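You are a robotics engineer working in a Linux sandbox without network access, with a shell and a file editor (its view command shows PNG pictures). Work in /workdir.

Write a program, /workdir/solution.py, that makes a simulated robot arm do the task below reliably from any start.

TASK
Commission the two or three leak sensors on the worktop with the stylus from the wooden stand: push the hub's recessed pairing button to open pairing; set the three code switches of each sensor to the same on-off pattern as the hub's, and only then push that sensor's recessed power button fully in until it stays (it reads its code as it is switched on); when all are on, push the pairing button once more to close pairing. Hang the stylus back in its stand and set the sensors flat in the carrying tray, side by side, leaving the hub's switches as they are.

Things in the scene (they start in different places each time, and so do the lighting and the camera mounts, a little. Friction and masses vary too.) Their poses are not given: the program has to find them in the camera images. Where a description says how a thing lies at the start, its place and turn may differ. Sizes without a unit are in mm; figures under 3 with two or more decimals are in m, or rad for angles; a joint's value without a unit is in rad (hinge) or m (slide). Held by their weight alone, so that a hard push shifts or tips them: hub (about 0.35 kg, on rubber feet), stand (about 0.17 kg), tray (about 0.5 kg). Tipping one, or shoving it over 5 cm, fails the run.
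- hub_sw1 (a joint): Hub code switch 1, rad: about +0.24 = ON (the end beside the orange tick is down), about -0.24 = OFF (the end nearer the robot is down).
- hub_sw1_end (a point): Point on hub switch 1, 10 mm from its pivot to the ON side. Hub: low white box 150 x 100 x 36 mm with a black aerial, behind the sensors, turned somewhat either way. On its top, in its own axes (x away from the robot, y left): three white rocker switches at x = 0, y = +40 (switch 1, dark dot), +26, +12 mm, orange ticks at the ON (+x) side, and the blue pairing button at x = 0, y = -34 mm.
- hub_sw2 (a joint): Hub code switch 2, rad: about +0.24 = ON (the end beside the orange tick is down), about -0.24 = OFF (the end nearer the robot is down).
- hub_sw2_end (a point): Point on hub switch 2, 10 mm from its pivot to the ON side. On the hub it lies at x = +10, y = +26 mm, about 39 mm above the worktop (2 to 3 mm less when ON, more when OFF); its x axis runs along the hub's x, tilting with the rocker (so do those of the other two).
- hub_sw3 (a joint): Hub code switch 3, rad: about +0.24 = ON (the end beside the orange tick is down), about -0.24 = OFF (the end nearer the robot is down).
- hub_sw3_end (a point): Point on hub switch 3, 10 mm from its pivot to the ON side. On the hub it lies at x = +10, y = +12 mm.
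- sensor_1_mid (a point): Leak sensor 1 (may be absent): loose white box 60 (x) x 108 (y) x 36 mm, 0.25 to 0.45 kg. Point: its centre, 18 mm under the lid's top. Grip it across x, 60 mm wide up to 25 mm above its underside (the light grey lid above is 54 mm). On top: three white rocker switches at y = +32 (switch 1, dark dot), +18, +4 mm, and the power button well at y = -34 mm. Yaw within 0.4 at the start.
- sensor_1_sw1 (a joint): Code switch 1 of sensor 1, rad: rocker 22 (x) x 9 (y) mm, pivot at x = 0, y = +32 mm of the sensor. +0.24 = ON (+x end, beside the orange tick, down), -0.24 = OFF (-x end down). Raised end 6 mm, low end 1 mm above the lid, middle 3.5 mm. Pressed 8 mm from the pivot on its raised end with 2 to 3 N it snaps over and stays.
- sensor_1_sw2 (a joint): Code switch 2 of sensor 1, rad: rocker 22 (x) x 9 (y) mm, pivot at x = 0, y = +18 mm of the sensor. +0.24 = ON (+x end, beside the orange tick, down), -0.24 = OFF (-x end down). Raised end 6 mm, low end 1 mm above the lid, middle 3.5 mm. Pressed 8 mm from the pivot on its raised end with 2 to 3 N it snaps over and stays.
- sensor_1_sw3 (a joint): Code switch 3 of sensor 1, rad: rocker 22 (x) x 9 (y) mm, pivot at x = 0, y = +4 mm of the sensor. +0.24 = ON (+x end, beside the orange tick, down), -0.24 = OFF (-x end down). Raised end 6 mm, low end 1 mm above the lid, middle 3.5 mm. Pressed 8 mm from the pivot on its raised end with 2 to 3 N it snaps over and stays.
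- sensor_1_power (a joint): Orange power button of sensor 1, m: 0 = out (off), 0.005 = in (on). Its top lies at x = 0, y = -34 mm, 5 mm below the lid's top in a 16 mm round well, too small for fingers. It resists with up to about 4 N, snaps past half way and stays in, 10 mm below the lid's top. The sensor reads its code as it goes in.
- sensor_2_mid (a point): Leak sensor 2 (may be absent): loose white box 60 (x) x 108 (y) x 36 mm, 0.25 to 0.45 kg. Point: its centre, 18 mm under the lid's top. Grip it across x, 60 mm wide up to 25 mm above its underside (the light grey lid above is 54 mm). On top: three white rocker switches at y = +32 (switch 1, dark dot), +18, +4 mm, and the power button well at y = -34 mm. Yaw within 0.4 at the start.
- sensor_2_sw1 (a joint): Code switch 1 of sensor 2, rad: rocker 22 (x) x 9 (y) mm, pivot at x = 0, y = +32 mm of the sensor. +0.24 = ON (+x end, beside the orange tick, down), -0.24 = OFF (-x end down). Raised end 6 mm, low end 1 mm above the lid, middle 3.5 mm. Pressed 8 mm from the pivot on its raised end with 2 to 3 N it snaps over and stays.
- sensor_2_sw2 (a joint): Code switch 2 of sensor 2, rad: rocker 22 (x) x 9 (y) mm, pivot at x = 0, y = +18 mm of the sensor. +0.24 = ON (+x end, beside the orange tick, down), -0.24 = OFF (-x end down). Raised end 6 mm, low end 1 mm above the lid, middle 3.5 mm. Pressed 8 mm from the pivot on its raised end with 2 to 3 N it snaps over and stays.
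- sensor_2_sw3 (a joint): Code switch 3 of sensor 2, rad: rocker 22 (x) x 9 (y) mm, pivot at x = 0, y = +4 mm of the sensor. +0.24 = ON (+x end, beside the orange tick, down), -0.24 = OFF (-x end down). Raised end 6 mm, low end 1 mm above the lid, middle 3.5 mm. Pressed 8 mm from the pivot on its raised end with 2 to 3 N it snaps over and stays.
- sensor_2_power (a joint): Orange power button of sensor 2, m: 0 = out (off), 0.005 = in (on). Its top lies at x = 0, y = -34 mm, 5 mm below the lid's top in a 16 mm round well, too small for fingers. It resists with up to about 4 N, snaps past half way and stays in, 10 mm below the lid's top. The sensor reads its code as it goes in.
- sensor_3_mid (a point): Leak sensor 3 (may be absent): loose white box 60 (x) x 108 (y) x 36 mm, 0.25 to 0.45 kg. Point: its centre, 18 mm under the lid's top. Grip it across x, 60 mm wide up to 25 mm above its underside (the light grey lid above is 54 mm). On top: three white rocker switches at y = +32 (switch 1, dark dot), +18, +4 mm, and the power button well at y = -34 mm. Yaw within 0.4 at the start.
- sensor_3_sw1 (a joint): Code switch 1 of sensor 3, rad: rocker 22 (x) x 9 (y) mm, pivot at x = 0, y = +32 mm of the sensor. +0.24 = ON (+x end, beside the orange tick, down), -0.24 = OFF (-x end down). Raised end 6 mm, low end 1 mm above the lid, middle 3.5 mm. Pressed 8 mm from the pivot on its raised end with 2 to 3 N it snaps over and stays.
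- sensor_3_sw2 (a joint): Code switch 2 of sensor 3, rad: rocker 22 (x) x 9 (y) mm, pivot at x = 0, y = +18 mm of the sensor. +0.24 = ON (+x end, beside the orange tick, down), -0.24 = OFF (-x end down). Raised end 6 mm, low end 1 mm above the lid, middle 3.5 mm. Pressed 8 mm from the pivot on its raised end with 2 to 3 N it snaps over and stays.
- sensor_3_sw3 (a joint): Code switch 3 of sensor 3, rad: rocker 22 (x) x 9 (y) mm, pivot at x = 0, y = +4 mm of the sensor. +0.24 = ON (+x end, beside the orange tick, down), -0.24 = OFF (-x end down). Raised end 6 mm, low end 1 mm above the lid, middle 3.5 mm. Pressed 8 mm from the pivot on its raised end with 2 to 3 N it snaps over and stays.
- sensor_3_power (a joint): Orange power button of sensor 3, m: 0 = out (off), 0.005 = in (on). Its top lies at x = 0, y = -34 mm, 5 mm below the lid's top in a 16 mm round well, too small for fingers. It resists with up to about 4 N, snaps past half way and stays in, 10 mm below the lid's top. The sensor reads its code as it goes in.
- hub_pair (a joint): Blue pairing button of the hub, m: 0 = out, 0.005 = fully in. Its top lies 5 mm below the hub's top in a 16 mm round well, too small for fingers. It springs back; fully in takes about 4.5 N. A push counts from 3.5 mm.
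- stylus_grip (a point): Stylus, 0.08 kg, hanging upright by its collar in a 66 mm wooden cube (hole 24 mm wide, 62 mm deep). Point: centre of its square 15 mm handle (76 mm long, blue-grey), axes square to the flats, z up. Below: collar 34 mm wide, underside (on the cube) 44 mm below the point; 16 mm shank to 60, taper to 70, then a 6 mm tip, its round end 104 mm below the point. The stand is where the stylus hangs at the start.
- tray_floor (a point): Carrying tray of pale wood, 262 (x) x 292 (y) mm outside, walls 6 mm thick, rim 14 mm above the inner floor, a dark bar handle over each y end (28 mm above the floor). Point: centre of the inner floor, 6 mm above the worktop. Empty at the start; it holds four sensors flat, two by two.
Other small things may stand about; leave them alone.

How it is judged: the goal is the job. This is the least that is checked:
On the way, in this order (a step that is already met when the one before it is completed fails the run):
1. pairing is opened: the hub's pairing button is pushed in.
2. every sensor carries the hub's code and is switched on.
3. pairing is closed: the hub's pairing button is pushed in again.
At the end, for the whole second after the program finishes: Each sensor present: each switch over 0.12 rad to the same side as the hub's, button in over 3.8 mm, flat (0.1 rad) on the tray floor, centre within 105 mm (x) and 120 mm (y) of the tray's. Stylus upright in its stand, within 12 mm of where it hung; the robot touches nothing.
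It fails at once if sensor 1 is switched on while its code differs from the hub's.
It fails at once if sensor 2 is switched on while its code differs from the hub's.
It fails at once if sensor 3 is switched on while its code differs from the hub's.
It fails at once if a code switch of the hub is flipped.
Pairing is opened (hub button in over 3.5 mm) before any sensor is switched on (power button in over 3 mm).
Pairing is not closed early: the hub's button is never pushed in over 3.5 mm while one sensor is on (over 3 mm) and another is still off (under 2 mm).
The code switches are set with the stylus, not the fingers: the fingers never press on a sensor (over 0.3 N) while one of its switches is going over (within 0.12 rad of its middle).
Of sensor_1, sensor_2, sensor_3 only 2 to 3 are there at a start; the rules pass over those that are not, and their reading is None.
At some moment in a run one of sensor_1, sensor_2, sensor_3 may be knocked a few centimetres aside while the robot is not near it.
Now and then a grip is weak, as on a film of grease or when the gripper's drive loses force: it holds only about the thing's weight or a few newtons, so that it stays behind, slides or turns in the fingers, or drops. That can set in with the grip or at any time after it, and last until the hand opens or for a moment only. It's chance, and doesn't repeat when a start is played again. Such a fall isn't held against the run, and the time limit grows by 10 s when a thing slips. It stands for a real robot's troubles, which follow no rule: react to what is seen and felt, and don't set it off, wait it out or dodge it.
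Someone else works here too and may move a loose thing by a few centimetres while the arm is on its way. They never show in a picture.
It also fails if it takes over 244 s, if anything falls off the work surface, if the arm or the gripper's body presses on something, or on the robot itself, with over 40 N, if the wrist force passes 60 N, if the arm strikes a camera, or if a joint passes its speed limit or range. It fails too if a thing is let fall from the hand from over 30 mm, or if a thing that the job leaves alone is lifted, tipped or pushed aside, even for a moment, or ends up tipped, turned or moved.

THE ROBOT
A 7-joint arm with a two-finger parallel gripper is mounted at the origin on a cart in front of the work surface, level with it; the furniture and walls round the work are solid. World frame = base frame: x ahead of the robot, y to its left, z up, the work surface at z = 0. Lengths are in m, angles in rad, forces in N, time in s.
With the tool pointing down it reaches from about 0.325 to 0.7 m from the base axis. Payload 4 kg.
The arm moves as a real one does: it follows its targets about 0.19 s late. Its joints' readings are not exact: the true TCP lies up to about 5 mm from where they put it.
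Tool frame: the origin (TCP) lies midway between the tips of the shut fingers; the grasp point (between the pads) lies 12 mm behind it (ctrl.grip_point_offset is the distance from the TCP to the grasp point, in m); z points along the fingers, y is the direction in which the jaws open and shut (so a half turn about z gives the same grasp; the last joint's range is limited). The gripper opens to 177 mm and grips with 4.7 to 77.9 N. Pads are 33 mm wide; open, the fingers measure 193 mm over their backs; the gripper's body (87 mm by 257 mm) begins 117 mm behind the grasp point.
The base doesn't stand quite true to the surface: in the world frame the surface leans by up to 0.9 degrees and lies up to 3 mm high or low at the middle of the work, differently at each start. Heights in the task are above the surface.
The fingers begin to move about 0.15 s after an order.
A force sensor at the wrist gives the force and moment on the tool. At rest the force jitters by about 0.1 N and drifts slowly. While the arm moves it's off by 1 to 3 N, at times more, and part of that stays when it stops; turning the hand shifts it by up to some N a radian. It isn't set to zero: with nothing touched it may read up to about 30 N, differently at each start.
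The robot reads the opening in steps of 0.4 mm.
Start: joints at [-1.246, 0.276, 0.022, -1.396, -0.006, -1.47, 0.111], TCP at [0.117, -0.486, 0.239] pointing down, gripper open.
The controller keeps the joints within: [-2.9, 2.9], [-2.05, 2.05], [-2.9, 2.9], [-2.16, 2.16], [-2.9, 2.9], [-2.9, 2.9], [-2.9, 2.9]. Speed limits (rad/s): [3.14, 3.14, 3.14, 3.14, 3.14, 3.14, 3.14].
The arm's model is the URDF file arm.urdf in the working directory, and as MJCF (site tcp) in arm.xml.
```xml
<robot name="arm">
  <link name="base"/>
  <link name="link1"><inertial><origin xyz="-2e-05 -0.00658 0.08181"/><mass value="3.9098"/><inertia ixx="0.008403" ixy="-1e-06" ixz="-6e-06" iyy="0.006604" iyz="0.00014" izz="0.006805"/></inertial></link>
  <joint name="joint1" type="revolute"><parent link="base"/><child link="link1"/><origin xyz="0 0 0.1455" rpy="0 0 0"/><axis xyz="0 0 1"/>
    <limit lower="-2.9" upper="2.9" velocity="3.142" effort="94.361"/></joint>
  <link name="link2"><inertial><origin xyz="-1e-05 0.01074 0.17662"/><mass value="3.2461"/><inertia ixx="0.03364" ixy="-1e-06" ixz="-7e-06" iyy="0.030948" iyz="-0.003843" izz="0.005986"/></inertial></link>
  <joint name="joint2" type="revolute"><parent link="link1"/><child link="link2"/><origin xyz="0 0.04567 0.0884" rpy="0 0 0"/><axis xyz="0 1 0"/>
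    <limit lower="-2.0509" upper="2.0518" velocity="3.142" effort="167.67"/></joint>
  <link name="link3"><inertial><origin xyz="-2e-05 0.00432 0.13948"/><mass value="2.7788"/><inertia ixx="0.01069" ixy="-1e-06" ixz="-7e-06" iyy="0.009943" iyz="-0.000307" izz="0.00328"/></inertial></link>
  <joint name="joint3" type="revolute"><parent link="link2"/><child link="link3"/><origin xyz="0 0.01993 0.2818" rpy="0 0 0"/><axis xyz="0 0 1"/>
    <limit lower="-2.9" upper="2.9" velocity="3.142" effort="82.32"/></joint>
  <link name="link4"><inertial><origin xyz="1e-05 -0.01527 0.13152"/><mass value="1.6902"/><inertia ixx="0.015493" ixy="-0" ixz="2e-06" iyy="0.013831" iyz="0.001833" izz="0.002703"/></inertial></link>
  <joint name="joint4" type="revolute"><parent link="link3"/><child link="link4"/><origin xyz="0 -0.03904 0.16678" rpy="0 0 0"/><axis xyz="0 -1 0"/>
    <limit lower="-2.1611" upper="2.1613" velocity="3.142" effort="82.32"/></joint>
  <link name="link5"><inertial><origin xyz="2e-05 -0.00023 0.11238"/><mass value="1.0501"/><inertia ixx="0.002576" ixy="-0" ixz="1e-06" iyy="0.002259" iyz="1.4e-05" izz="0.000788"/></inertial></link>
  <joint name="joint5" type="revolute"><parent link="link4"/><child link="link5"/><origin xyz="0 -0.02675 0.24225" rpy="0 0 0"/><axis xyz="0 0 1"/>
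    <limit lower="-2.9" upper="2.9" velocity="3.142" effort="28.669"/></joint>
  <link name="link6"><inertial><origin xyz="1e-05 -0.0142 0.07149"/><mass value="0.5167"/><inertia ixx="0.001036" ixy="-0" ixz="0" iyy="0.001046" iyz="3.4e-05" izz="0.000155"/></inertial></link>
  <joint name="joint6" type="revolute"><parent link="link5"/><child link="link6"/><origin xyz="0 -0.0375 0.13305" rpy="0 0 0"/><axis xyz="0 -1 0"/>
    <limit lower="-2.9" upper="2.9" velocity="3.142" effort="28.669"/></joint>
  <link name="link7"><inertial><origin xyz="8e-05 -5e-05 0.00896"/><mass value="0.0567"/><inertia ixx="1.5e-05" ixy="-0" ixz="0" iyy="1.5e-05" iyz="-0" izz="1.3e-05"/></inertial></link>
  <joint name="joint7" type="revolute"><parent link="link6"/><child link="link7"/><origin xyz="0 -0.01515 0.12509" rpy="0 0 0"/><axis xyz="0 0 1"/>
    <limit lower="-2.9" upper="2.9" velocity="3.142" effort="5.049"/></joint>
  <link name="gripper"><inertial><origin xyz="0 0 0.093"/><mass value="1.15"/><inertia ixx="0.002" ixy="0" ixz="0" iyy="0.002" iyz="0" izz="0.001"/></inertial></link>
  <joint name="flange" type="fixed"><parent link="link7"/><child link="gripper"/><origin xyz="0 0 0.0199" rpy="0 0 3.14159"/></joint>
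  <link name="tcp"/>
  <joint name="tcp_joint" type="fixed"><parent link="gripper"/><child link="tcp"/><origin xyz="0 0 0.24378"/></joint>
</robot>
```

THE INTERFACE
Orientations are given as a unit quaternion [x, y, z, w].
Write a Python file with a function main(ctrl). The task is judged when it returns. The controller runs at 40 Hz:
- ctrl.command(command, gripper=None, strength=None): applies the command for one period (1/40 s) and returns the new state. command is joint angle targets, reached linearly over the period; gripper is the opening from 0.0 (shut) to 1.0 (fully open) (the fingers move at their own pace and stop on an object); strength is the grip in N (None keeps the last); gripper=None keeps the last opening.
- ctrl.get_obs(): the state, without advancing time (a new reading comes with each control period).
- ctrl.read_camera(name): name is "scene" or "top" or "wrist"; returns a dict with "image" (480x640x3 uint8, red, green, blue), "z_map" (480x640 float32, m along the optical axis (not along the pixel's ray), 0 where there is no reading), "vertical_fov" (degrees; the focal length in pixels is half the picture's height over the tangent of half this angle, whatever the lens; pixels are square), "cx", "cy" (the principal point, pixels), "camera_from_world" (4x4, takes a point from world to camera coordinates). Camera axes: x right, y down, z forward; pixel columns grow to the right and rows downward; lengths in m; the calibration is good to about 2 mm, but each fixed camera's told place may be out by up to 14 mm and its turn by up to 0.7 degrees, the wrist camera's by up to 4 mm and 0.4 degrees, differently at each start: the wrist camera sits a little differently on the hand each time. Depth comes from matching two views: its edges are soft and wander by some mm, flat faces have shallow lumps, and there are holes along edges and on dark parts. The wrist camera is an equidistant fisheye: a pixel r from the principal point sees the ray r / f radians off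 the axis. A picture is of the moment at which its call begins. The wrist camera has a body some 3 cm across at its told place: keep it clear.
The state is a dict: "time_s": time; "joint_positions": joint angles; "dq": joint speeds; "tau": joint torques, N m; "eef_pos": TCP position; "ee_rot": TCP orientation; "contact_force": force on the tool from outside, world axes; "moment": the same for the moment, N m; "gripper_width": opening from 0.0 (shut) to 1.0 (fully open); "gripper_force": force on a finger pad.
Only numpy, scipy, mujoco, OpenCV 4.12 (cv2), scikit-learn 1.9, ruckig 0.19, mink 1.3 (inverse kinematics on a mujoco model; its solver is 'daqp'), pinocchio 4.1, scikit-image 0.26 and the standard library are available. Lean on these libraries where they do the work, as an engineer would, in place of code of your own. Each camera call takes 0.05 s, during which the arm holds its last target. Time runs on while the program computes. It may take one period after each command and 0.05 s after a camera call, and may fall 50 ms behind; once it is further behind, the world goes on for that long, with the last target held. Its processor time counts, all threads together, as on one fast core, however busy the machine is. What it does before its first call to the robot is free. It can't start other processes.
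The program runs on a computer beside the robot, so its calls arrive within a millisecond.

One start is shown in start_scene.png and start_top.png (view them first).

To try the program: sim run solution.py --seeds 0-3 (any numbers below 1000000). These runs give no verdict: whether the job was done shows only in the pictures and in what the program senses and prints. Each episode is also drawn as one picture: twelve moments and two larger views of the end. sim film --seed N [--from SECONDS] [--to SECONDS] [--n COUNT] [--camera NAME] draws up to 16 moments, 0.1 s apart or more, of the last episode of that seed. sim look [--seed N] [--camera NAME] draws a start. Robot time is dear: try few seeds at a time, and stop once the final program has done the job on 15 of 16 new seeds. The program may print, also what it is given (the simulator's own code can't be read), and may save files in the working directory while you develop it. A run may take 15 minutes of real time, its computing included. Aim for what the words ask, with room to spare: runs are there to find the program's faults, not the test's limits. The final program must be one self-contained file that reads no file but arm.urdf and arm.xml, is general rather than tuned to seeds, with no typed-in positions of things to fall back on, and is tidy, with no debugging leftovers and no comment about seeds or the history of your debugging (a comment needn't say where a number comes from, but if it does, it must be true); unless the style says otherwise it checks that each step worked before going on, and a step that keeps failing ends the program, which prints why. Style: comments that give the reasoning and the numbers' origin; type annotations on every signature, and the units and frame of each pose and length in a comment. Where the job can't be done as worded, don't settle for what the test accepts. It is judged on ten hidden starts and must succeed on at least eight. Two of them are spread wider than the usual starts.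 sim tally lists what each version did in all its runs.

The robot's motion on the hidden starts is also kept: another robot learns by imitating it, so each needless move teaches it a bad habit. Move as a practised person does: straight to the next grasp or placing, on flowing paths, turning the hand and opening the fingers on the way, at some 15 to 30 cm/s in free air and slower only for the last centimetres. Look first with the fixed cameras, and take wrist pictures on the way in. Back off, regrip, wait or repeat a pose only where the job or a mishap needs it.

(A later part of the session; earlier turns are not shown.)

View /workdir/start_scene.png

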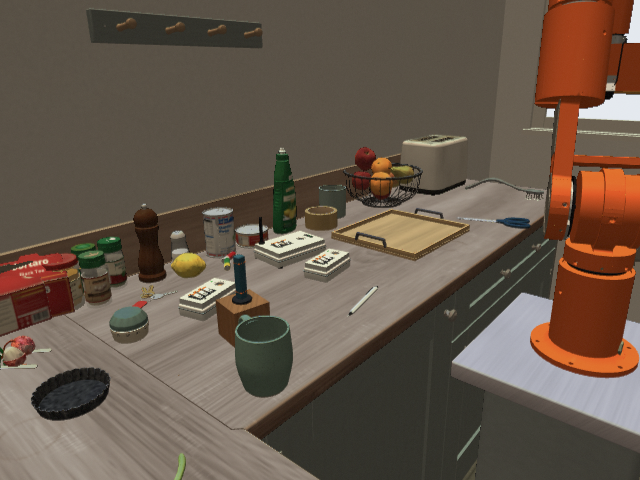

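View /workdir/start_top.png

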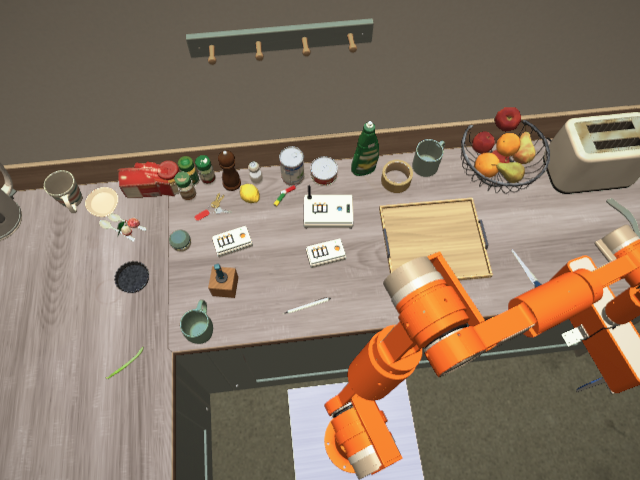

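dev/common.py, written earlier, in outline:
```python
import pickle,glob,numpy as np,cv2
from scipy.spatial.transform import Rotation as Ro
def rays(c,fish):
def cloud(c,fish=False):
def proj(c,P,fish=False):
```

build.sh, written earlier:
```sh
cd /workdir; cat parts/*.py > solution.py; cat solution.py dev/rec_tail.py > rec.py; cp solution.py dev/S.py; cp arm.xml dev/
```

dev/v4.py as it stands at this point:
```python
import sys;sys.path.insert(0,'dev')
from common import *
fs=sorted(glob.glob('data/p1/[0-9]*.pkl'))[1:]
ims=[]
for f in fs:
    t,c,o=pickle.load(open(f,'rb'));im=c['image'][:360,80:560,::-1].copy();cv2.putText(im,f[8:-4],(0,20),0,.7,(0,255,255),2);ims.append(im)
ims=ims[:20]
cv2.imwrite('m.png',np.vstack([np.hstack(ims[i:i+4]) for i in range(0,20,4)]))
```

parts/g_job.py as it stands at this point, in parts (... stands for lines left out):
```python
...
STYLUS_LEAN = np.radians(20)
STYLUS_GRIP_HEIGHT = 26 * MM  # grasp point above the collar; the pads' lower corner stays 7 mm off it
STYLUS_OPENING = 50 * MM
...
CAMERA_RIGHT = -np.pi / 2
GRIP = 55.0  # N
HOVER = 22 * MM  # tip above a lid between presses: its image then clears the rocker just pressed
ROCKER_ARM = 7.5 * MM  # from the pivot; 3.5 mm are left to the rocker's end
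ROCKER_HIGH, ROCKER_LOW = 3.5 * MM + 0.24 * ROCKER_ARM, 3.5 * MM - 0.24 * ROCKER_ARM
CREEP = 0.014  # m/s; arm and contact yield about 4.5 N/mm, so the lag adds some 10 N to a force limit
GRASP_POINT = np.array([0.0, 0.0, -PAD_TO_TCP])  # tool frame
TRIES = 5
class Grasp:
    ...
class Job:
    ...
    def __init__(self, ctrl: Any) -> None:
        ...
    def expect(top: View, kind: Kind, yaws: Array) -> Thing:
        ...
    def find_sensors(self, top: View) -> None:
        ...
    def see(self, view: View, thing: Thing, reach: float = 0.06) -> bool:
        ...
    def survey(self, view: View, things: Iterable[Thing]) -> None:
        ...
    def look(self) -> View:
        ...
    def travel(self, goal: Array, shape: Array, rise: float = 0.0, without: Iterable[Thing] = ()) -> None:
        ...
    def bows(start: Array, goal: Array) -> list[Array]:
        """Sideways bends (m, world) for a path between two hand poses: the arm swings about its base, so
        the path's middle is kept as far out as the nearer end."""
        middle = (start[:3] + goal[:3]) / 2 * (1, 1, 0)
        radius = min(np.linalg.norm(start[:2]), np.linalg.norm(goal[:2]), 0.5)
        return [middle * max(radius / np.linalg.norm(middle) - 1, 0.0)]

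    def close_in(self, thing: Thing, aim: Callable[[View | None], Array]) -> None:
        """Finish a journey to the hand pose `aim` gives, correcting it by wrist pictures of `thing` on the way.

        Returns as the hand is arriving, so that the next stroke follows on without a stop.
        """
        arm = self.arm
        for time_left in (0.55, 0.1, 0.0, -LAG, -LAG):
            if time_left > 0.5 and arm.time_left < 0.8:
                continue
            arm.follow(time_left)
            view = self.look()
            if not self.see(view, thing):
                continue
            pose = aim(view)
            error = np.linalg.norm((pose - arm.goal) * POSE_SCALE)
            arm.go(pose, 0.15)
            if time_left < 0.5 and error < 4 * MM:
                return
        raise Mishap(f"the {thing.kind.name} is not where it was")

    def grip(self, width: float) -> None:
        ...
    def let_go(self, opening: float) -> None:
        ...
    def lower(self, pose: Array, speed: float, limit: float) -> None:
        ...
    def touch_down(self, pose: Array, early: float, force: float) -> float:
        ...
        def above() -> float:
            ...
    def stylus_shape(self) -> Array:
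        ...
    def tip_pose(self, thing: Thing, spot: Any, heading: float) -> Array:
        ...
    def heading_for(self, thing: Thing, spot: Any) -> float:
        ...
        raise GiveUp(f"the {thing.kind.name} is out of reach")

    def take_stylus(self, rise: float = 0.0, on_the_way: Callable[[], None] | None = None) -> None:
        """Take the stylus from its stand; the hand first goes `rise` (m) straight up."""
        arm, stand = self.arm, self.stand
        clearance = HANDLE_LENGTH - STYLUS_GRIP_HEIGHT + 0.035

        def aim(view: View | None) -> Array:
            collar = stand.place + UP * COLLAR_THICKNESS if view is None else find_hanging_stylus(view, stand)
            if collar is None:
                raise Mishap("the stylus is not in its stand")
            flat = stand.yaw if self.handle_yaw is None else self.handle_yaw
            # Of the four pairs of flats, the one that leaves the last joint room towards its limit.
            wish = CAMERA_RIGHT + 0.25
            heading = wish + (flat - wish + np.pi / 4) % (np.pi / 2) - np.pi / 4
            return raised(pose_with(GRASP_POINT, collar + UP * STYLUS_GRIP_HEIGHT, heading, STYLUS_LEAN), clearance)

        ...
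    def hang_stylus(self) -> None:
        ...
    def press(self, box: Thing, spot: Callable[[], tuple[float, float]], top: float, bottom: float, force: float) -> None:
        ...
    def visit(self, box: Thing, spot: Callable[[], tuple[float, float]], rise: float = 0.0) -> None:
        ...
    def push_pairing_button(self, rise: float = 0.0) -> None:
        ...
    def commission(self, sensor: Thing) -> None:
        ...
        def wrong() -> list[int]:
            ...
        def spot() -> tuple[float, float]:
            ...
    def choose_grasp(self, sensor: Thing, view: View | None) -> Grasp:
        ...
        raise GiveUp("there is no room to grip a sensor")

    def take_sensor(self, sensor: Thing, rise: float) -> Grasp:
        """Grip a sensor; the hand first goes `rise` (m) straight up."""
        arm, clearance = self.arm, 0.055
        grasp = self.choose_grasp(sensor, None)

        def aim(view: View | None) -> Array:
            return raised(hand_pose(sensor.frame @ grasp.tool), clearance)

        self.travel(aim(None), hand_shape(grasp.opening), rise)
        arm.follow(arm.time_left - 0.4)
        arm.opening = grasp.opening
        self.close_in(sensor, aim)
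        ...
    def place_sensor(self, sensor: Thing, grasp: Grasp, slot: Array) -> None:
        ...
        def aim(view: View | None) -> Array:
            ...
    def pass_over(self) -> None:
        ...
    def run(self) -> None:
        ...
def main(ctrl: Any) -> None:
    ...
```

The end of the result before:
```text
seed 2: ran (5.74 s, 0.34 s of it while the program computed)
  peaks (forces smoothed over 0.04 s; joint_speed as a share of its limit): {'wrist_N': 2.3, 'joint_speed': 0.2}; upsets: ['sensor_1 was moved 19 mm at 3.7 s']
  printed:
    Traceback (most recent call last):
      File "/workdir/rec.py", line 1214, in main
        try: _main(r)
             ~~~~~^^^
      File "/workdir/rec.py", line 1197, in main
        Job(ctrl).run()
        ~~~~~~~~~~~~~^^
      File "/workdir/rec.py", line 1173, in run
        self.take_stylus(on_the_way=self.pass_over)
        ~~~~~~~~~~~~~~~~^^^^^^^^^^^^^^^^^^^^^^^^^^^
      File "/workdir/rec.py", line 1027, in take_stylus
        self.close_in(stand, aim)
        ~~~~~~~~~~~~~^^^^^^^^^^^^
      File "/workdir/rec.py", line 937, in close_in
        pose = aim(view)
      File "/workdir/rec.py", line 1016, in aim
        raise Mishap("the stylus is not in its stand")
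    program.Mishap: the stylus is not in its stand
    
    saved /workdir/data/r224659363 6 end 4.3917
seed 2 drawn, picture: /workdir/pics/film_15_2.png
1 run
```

```bash
cd /workdir; wc -l parts/*; cat > dev/show.py <<'E'
import sys;sys.path.insert(0,'dev')
from common import *
d='data/'+sys.argv[1];t0,t1=(float(sys.argv[2]),float(sys.argv[3])) if len(sys.argv)>2 else (0,999)
ims=[]
for f in sorted(glob.glob(d+'/[0-9]*.pkl')):
    n,c,o=pickle.load(open(f,'rb'))
    if t0<=o['time_s']<=t1:
        im=c['image'][:360,80:560,::-1].copy();cv2.putText(im,f"{f[-7:-4]} t={o['time_s']:.1f}",(0,20),0,.7,(0,255,255),2);ims.append(im)
ims=ims[:16]
while len(ims)%4: ims.append(ims[0]*0)
cv2.imwrite('m.png',np.vstack([np.hstack(ims[i:i+4]) for i in range(0,len(ims),4)]))
E
python dev/show.py r224659363
```

View /workdir/m.png

```text
   95 parts/a_head.py
  112 parts/b_view.py
  238 parts/c_things.py
   73 parts/d_stylus.py
  191 parts/e_arm.py
   87 parts/f_terrain.py
  403 parts/g_job.py
 1199 total
```

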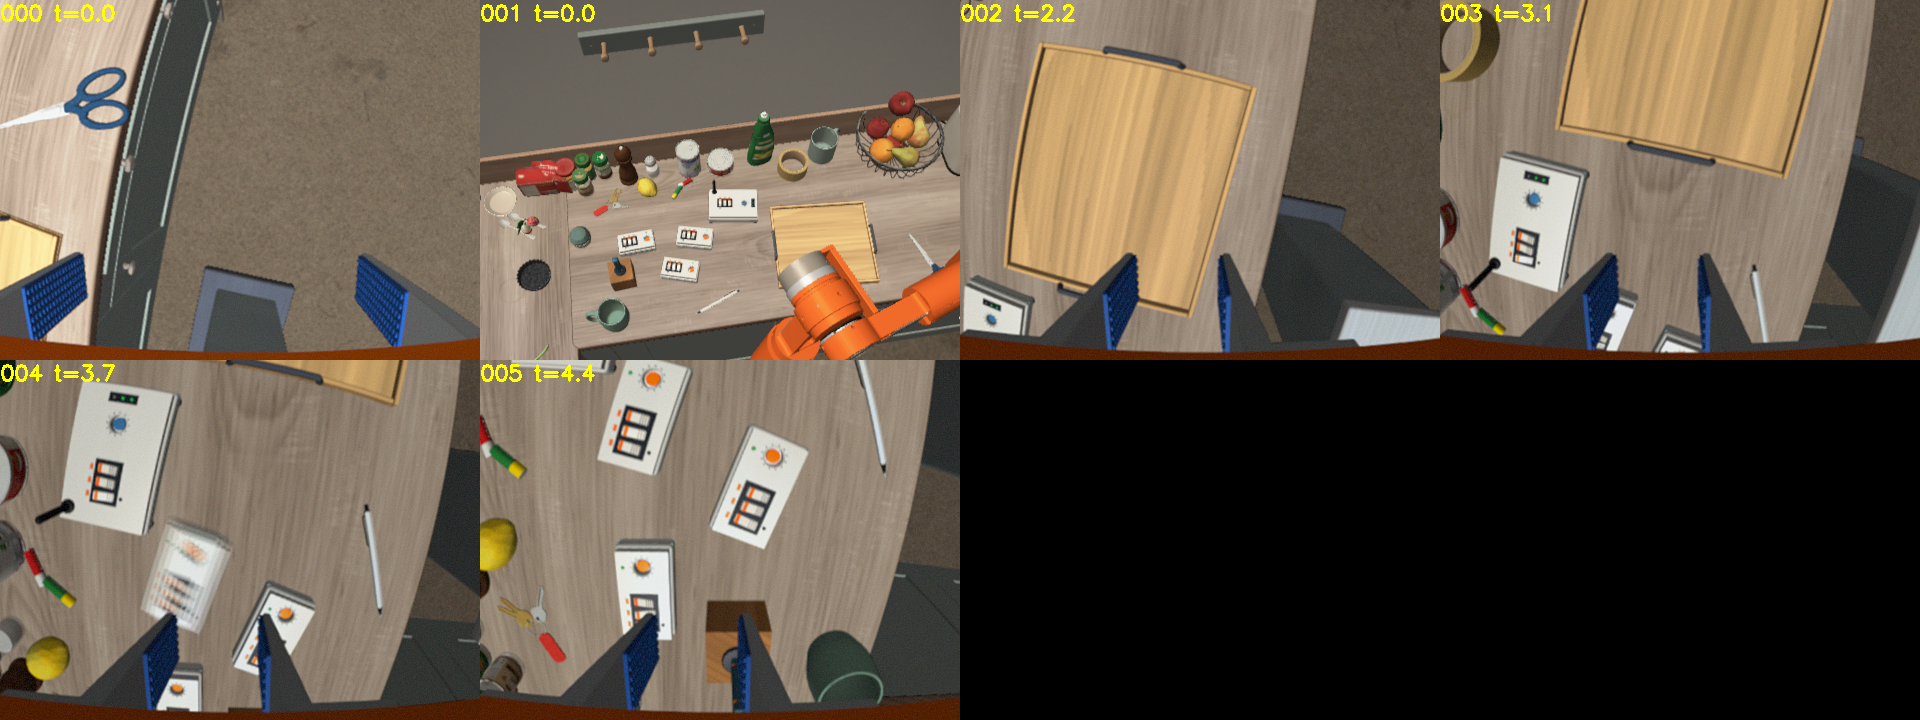

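```bash
cd /workdir; python - <<'E'
s=open('parts/g_job.py').read()
s=s.replace('''            collar = stand.place + UP * COLLAR_THICKNESS if view is None else find_hanging_stylus(view, stand)
            if collar is None:
                raise Mishap("the stylus is not in its stand")
''','''            # From afar a finger may hide the handle, and the stand's middle is aim enough.
            near = view is not None and arm.time_left < 0.3
            collar = find_hanging_stylus(view, stand) if near else stand.place + UP * COLLAR_THICKNESS
            if collar is None:
                return None
''')
s=s.replace('''        def aim(view: View | None) -> Array:
            # From afar''','''        def aim(view: View | None) -> Array | None:
            # From afar''')
s=s.replace('''            if not self.see(view, thing):
                continue
            pose = aim(view)
''','''            pose = aim(view) if self.see(view, thing) else None
            if pose is None:
                continue
''')
s=s.replace("aim: Callable[[View | None], Array]) -> None","aim: Callable[[View], Array | None]) -> None")
open('parts/g_job.py','w').write(s)
E
sh build.sh; sim run rec.py --seeds 2
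```

```text
seed 2: ran (68.75 s, 0.45 s of it while the program computed)
  peaks (forces smoothed over 0.04 s; joint_speed as a share of its limit): {'wrist_N': 13.46, 'joint_speed': 0.23}; upsets: ['sensor_1 was moved 19 mm at 3.7 s', 'sensor_3 knocked at 47.9 s']
  printed:
      t=10.4 press hub [  0. -34.] short -0.9
    hub [-5.25  4.41  4.43] [array([ 0.  , -2.66,  2.31]), array([0., 0., 0.]), array([0., 0., 0.])]
      t=13.9 press sensor [-7.5 32. ] short 0.1
      t=16.0 press sensor [ 7.5 18. ] short 0.1
      t=18.4 press sensor [  0. -34.] short 2.3
      t=21.2 press sensor [-7.5 32. ] short 0.0
      t=23.4 press sensor [ 7.5 18. ] short -0.1
      t=25.5 press sensor [7.5 4. ] short -0.2
      t=27.8 press sensor [  0. -34.] short 2.1
      t=30.8 press sensor [-7.5 32. ] short 0.4
      t=33.0 press sensor [ 7.5 18. ] short -0.3
      t=35.4 press sensor [  0. -34.] short 2.1
      t=39.1 press hub [  0. -34.] short -1.0
      t=50.5 placed short 0.5
      t=57.7 placed short 1.5
      t=66.1 placed short 0.7
    hub [-5.58  5.61  5.39] [array([-5.2 ,  4.93,  5.65]), array([-4.03,  4.7 ,  4.02]), array([-6.23,  5.58,  5.74])]
    saved /workdir/data/r224930697 53 end 67.3333
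seed 2 drawn, picture: /workdir/pics/film_16_2.png
1 run
```

View /workdir/pics/film_16_2.png

```bash
cd /workdir; cat > dev/pl.py <<'E'
import sys;sys.path.insert(0,'dev')
from common import *
log=pickle.load(open('data/'+sys.argv[1]+'/log.pkl','rb'));t0,t1=(float(sys.argv[2]),float(sys.argv[3])) if len(sys.argv)>2 else (0,999)
F0=log[0][2]['contact_force']
log=[l for l in log if t0<=l[2]['time_s']<=t1]
g=lambda k:np.array([l[2][k] for l in log]);t=g('time_s');p=g('eef_pos');v=np.gradient(p,t,axis=0)
plot([('xy',t,(p[:,:2]-p[:,:2].mean(0))*1e3),('z',t,p[:,2]*1e3),('speed',t,np.linalg.norm(v,axis=1)*100),('F',t,g('contact_force')-F0),('grip',t,np.c_[g('gripper_width')*177,g('gripper_force')]),('q',t,g('joint_positions'))],'m2.png',H=230)
E
python dev/pl.py r224930697; cp m2.png m3.png; python dev/pl.py r224930697 9 24; python dev/show.py r224930697 9 29
```

View /workdir/m3.png

View /workdir/m2.png

View /workdir/m.png

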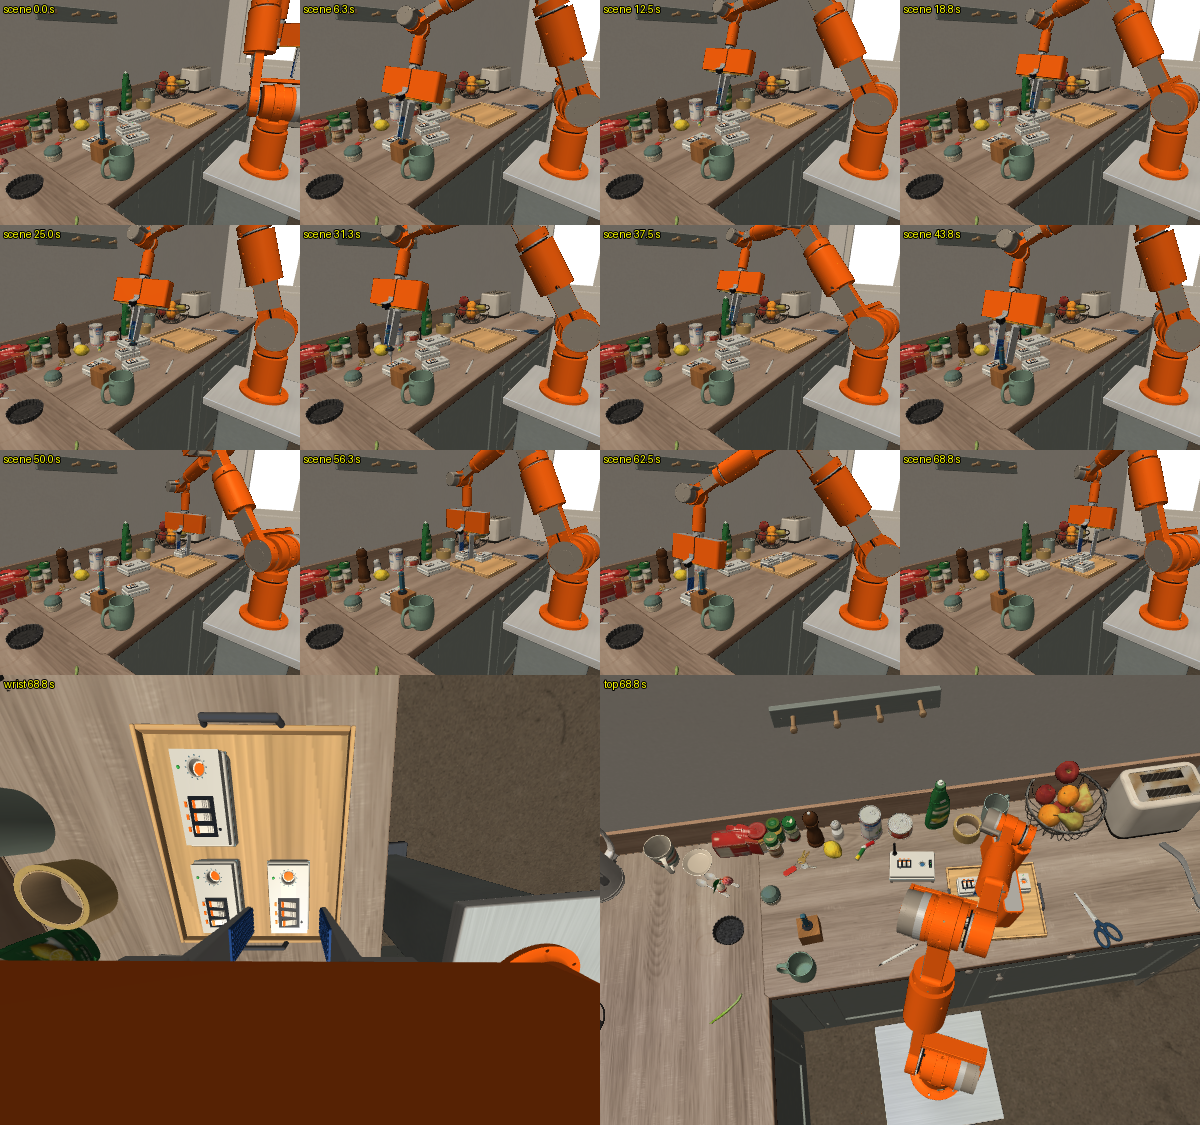

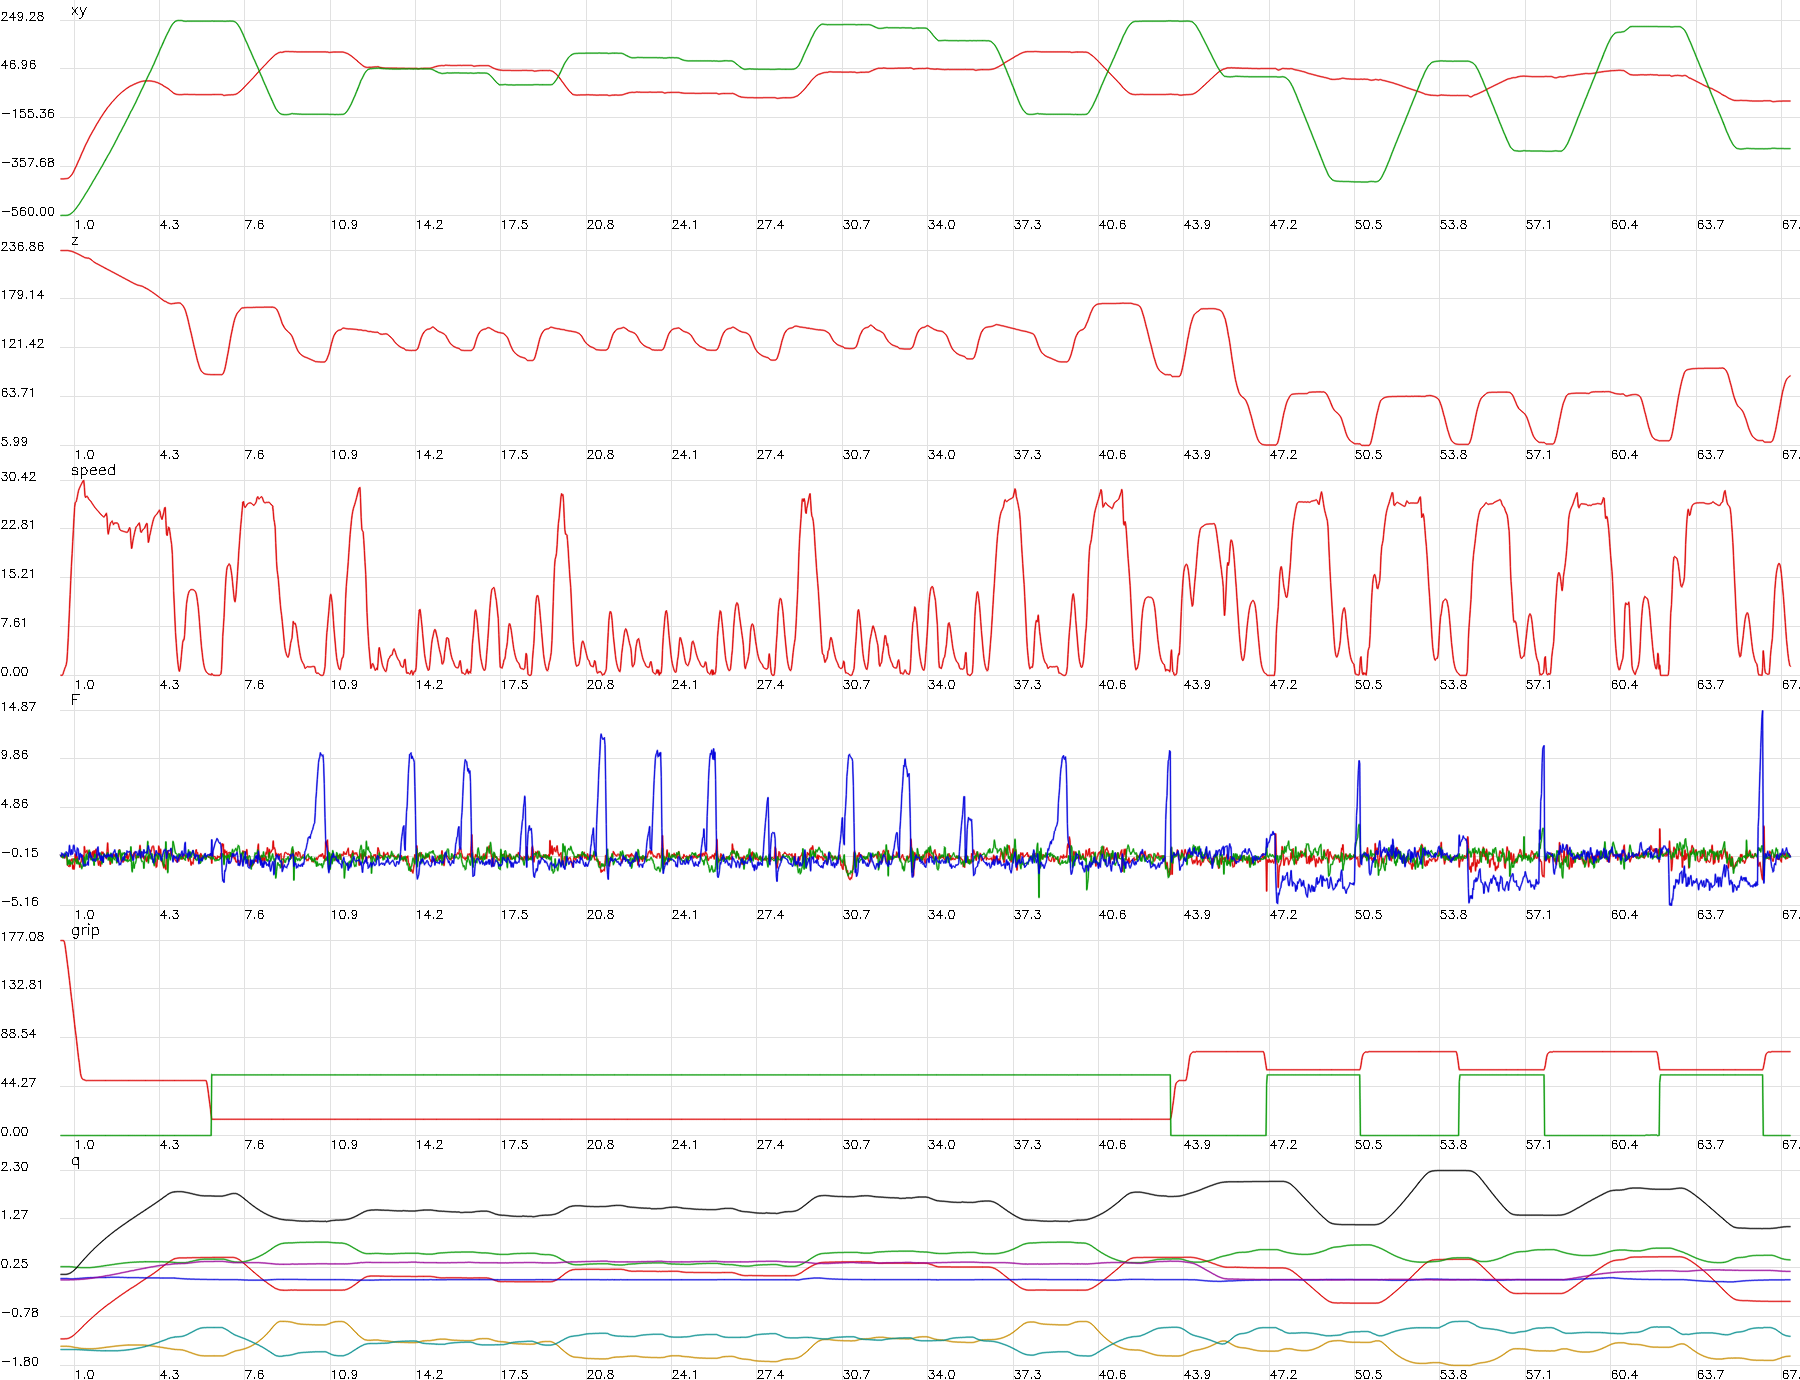

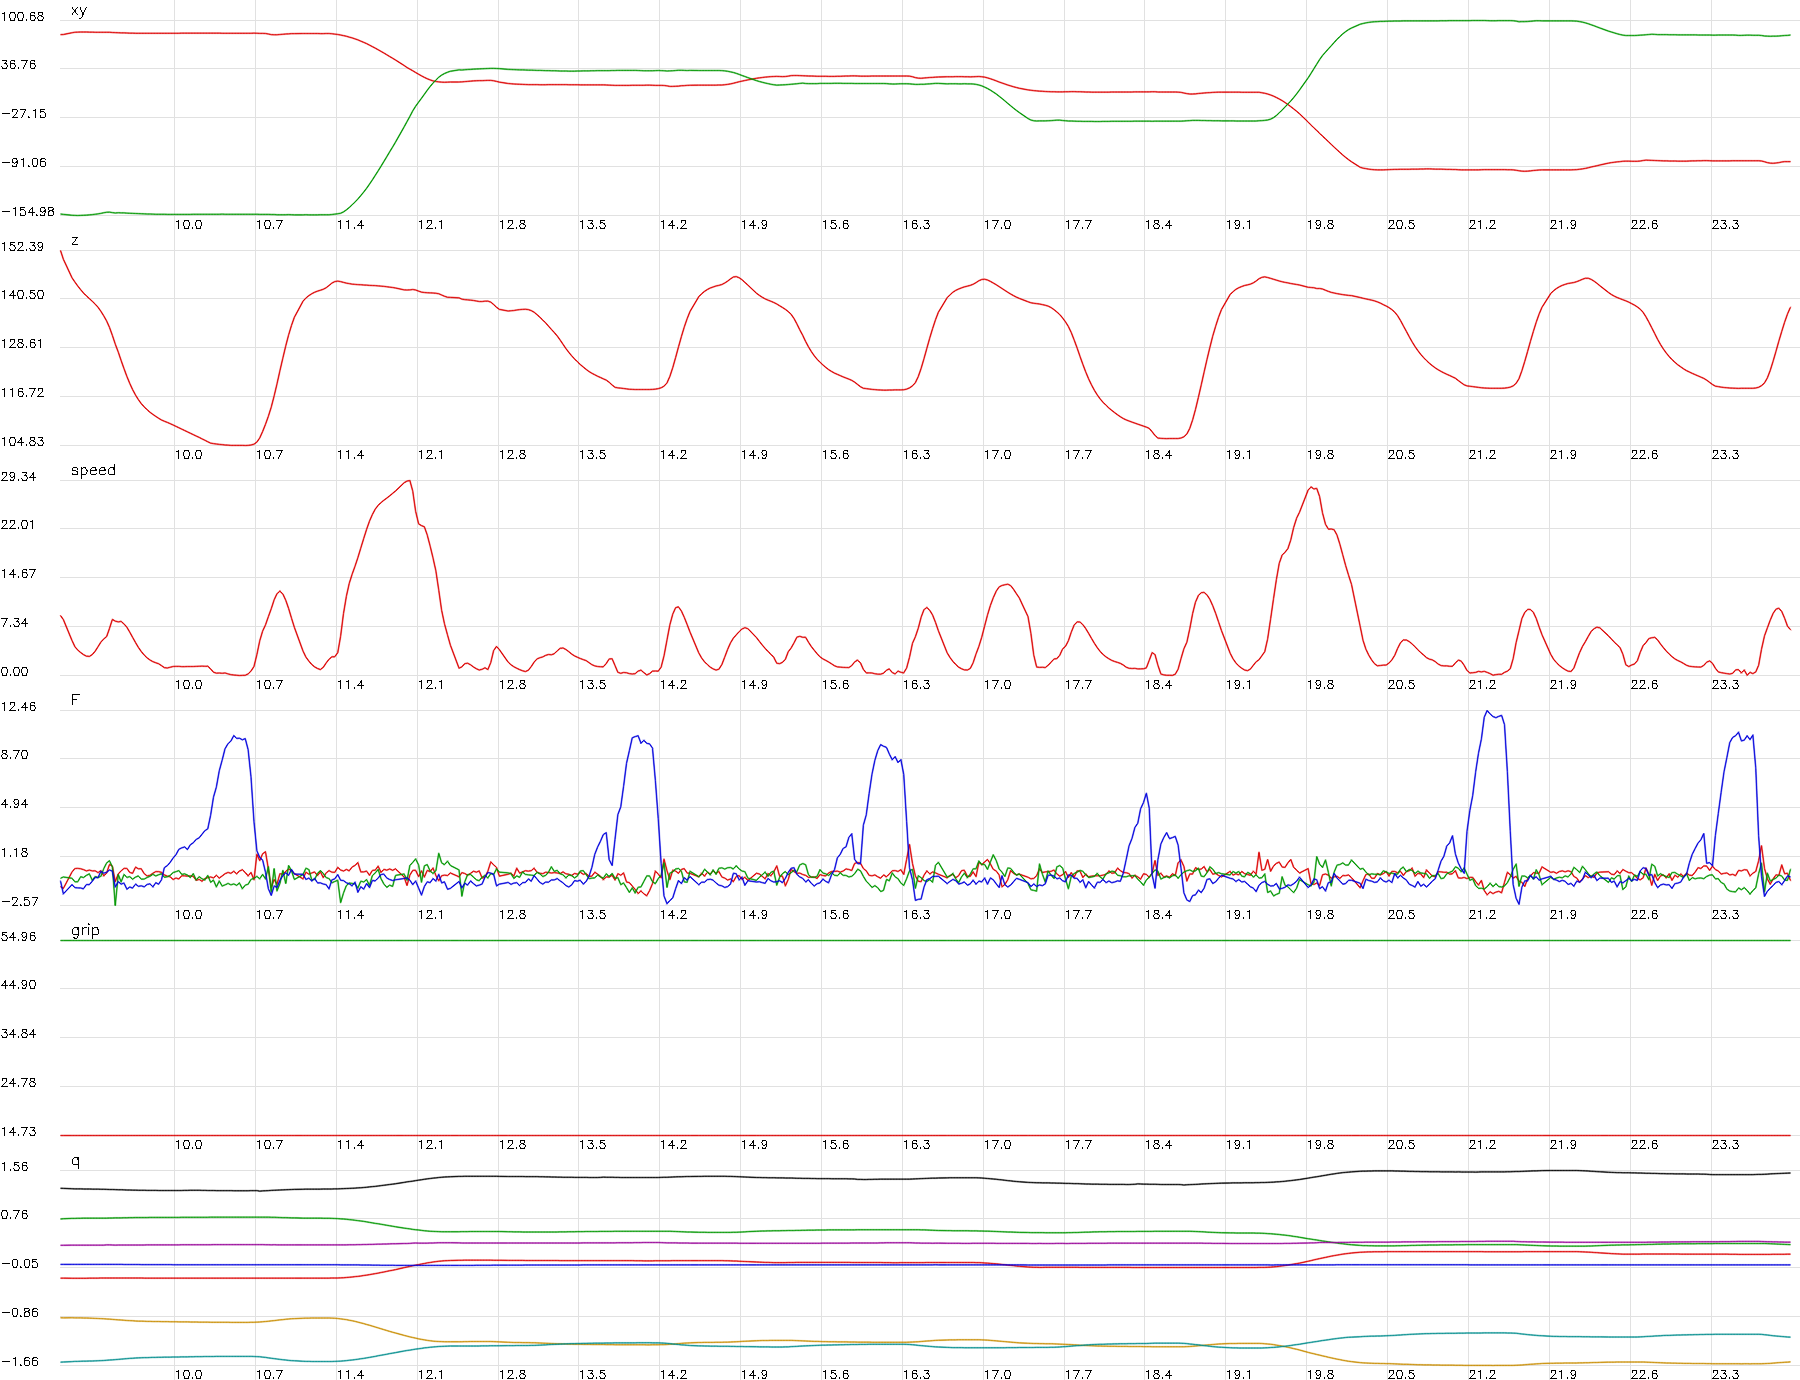

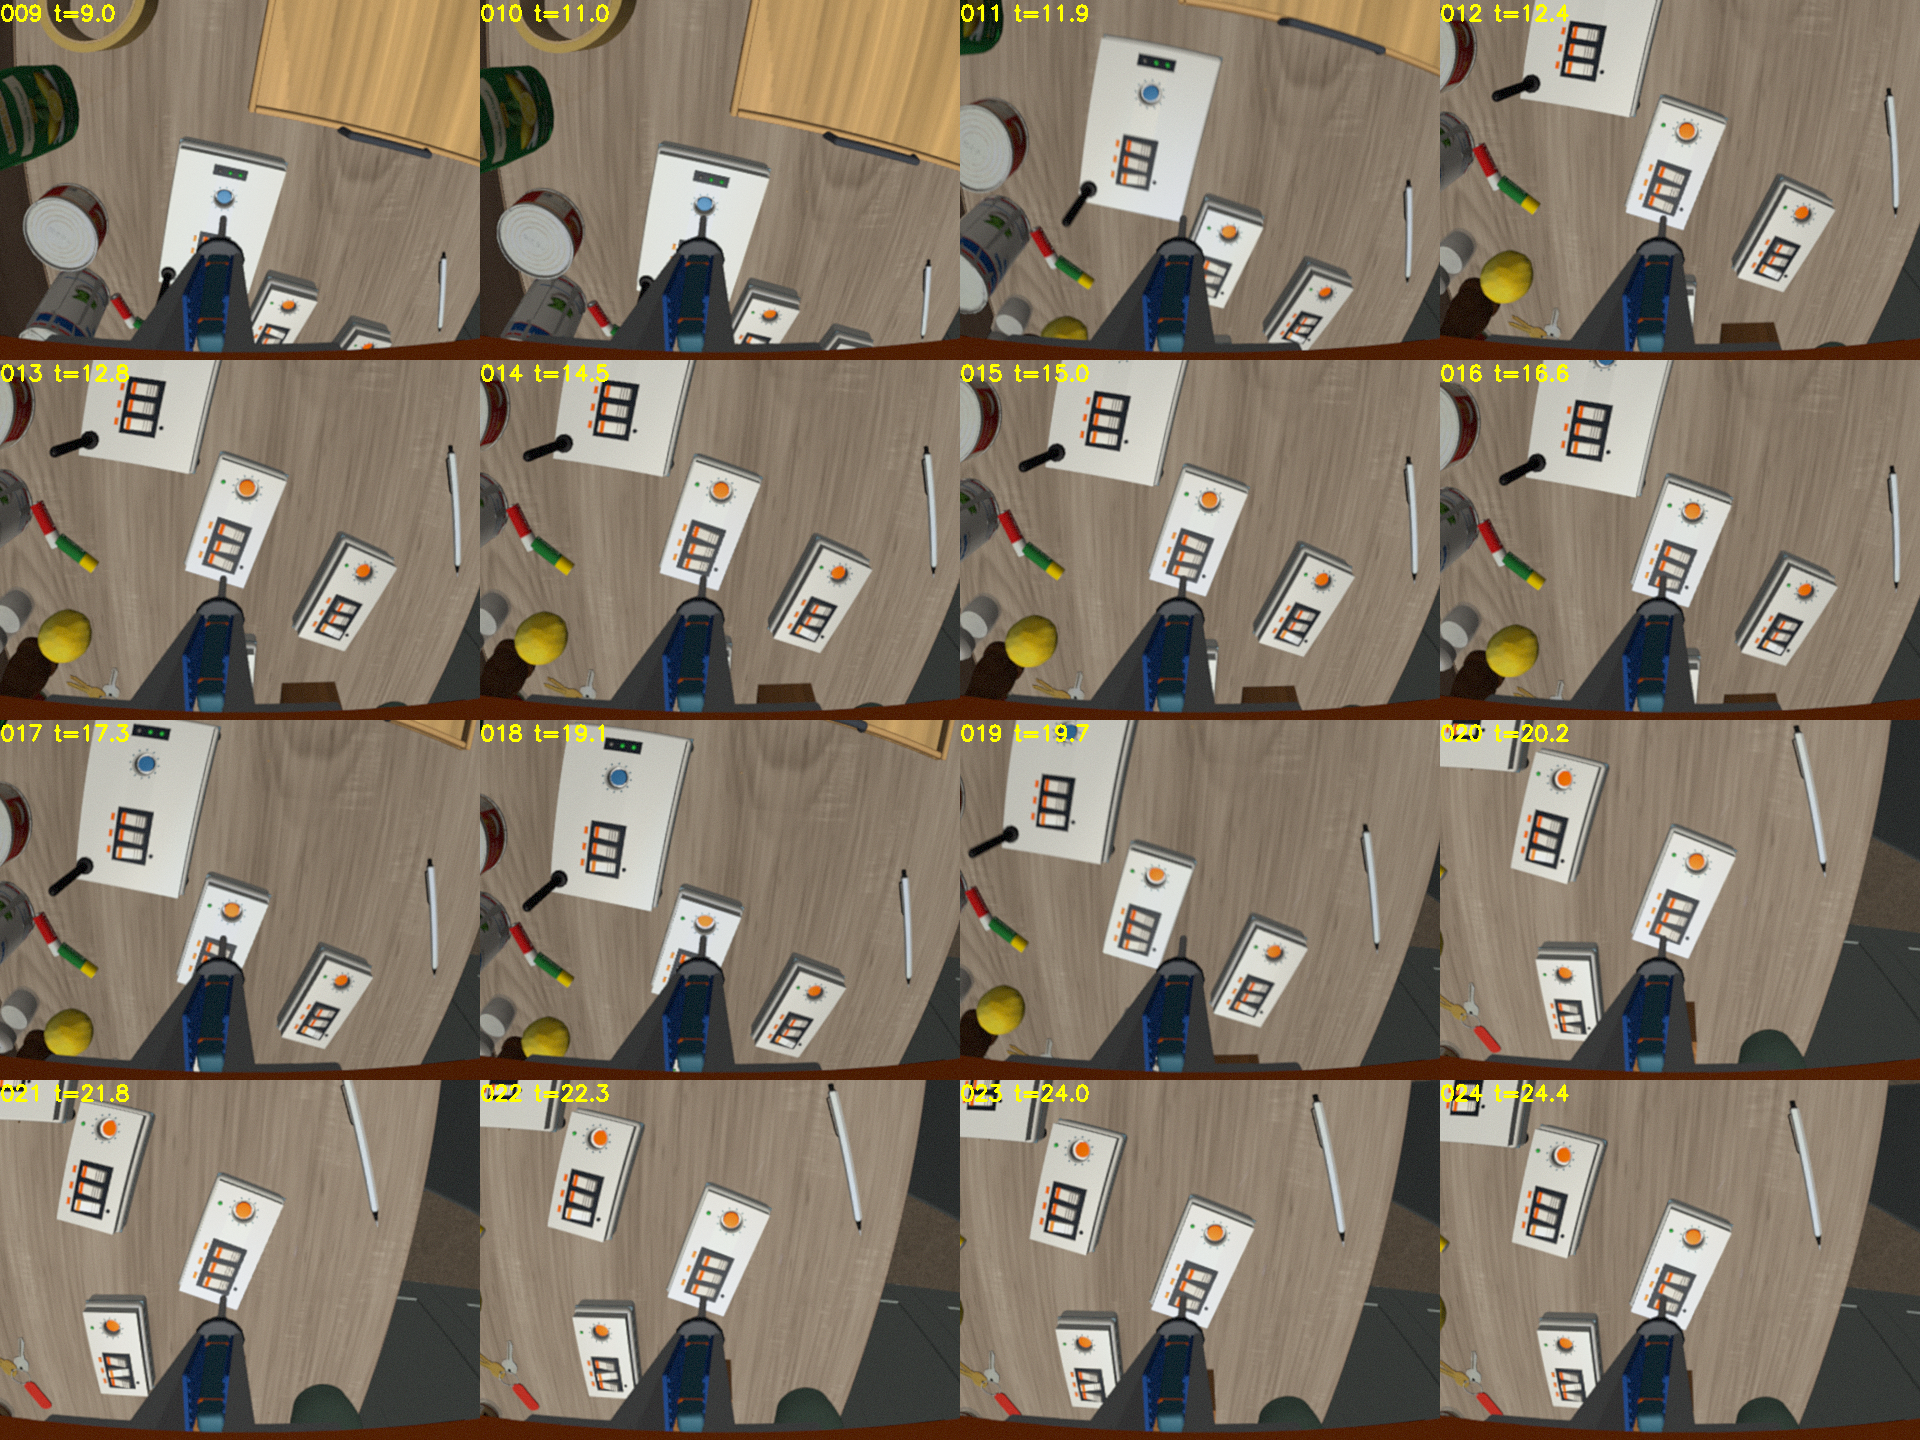

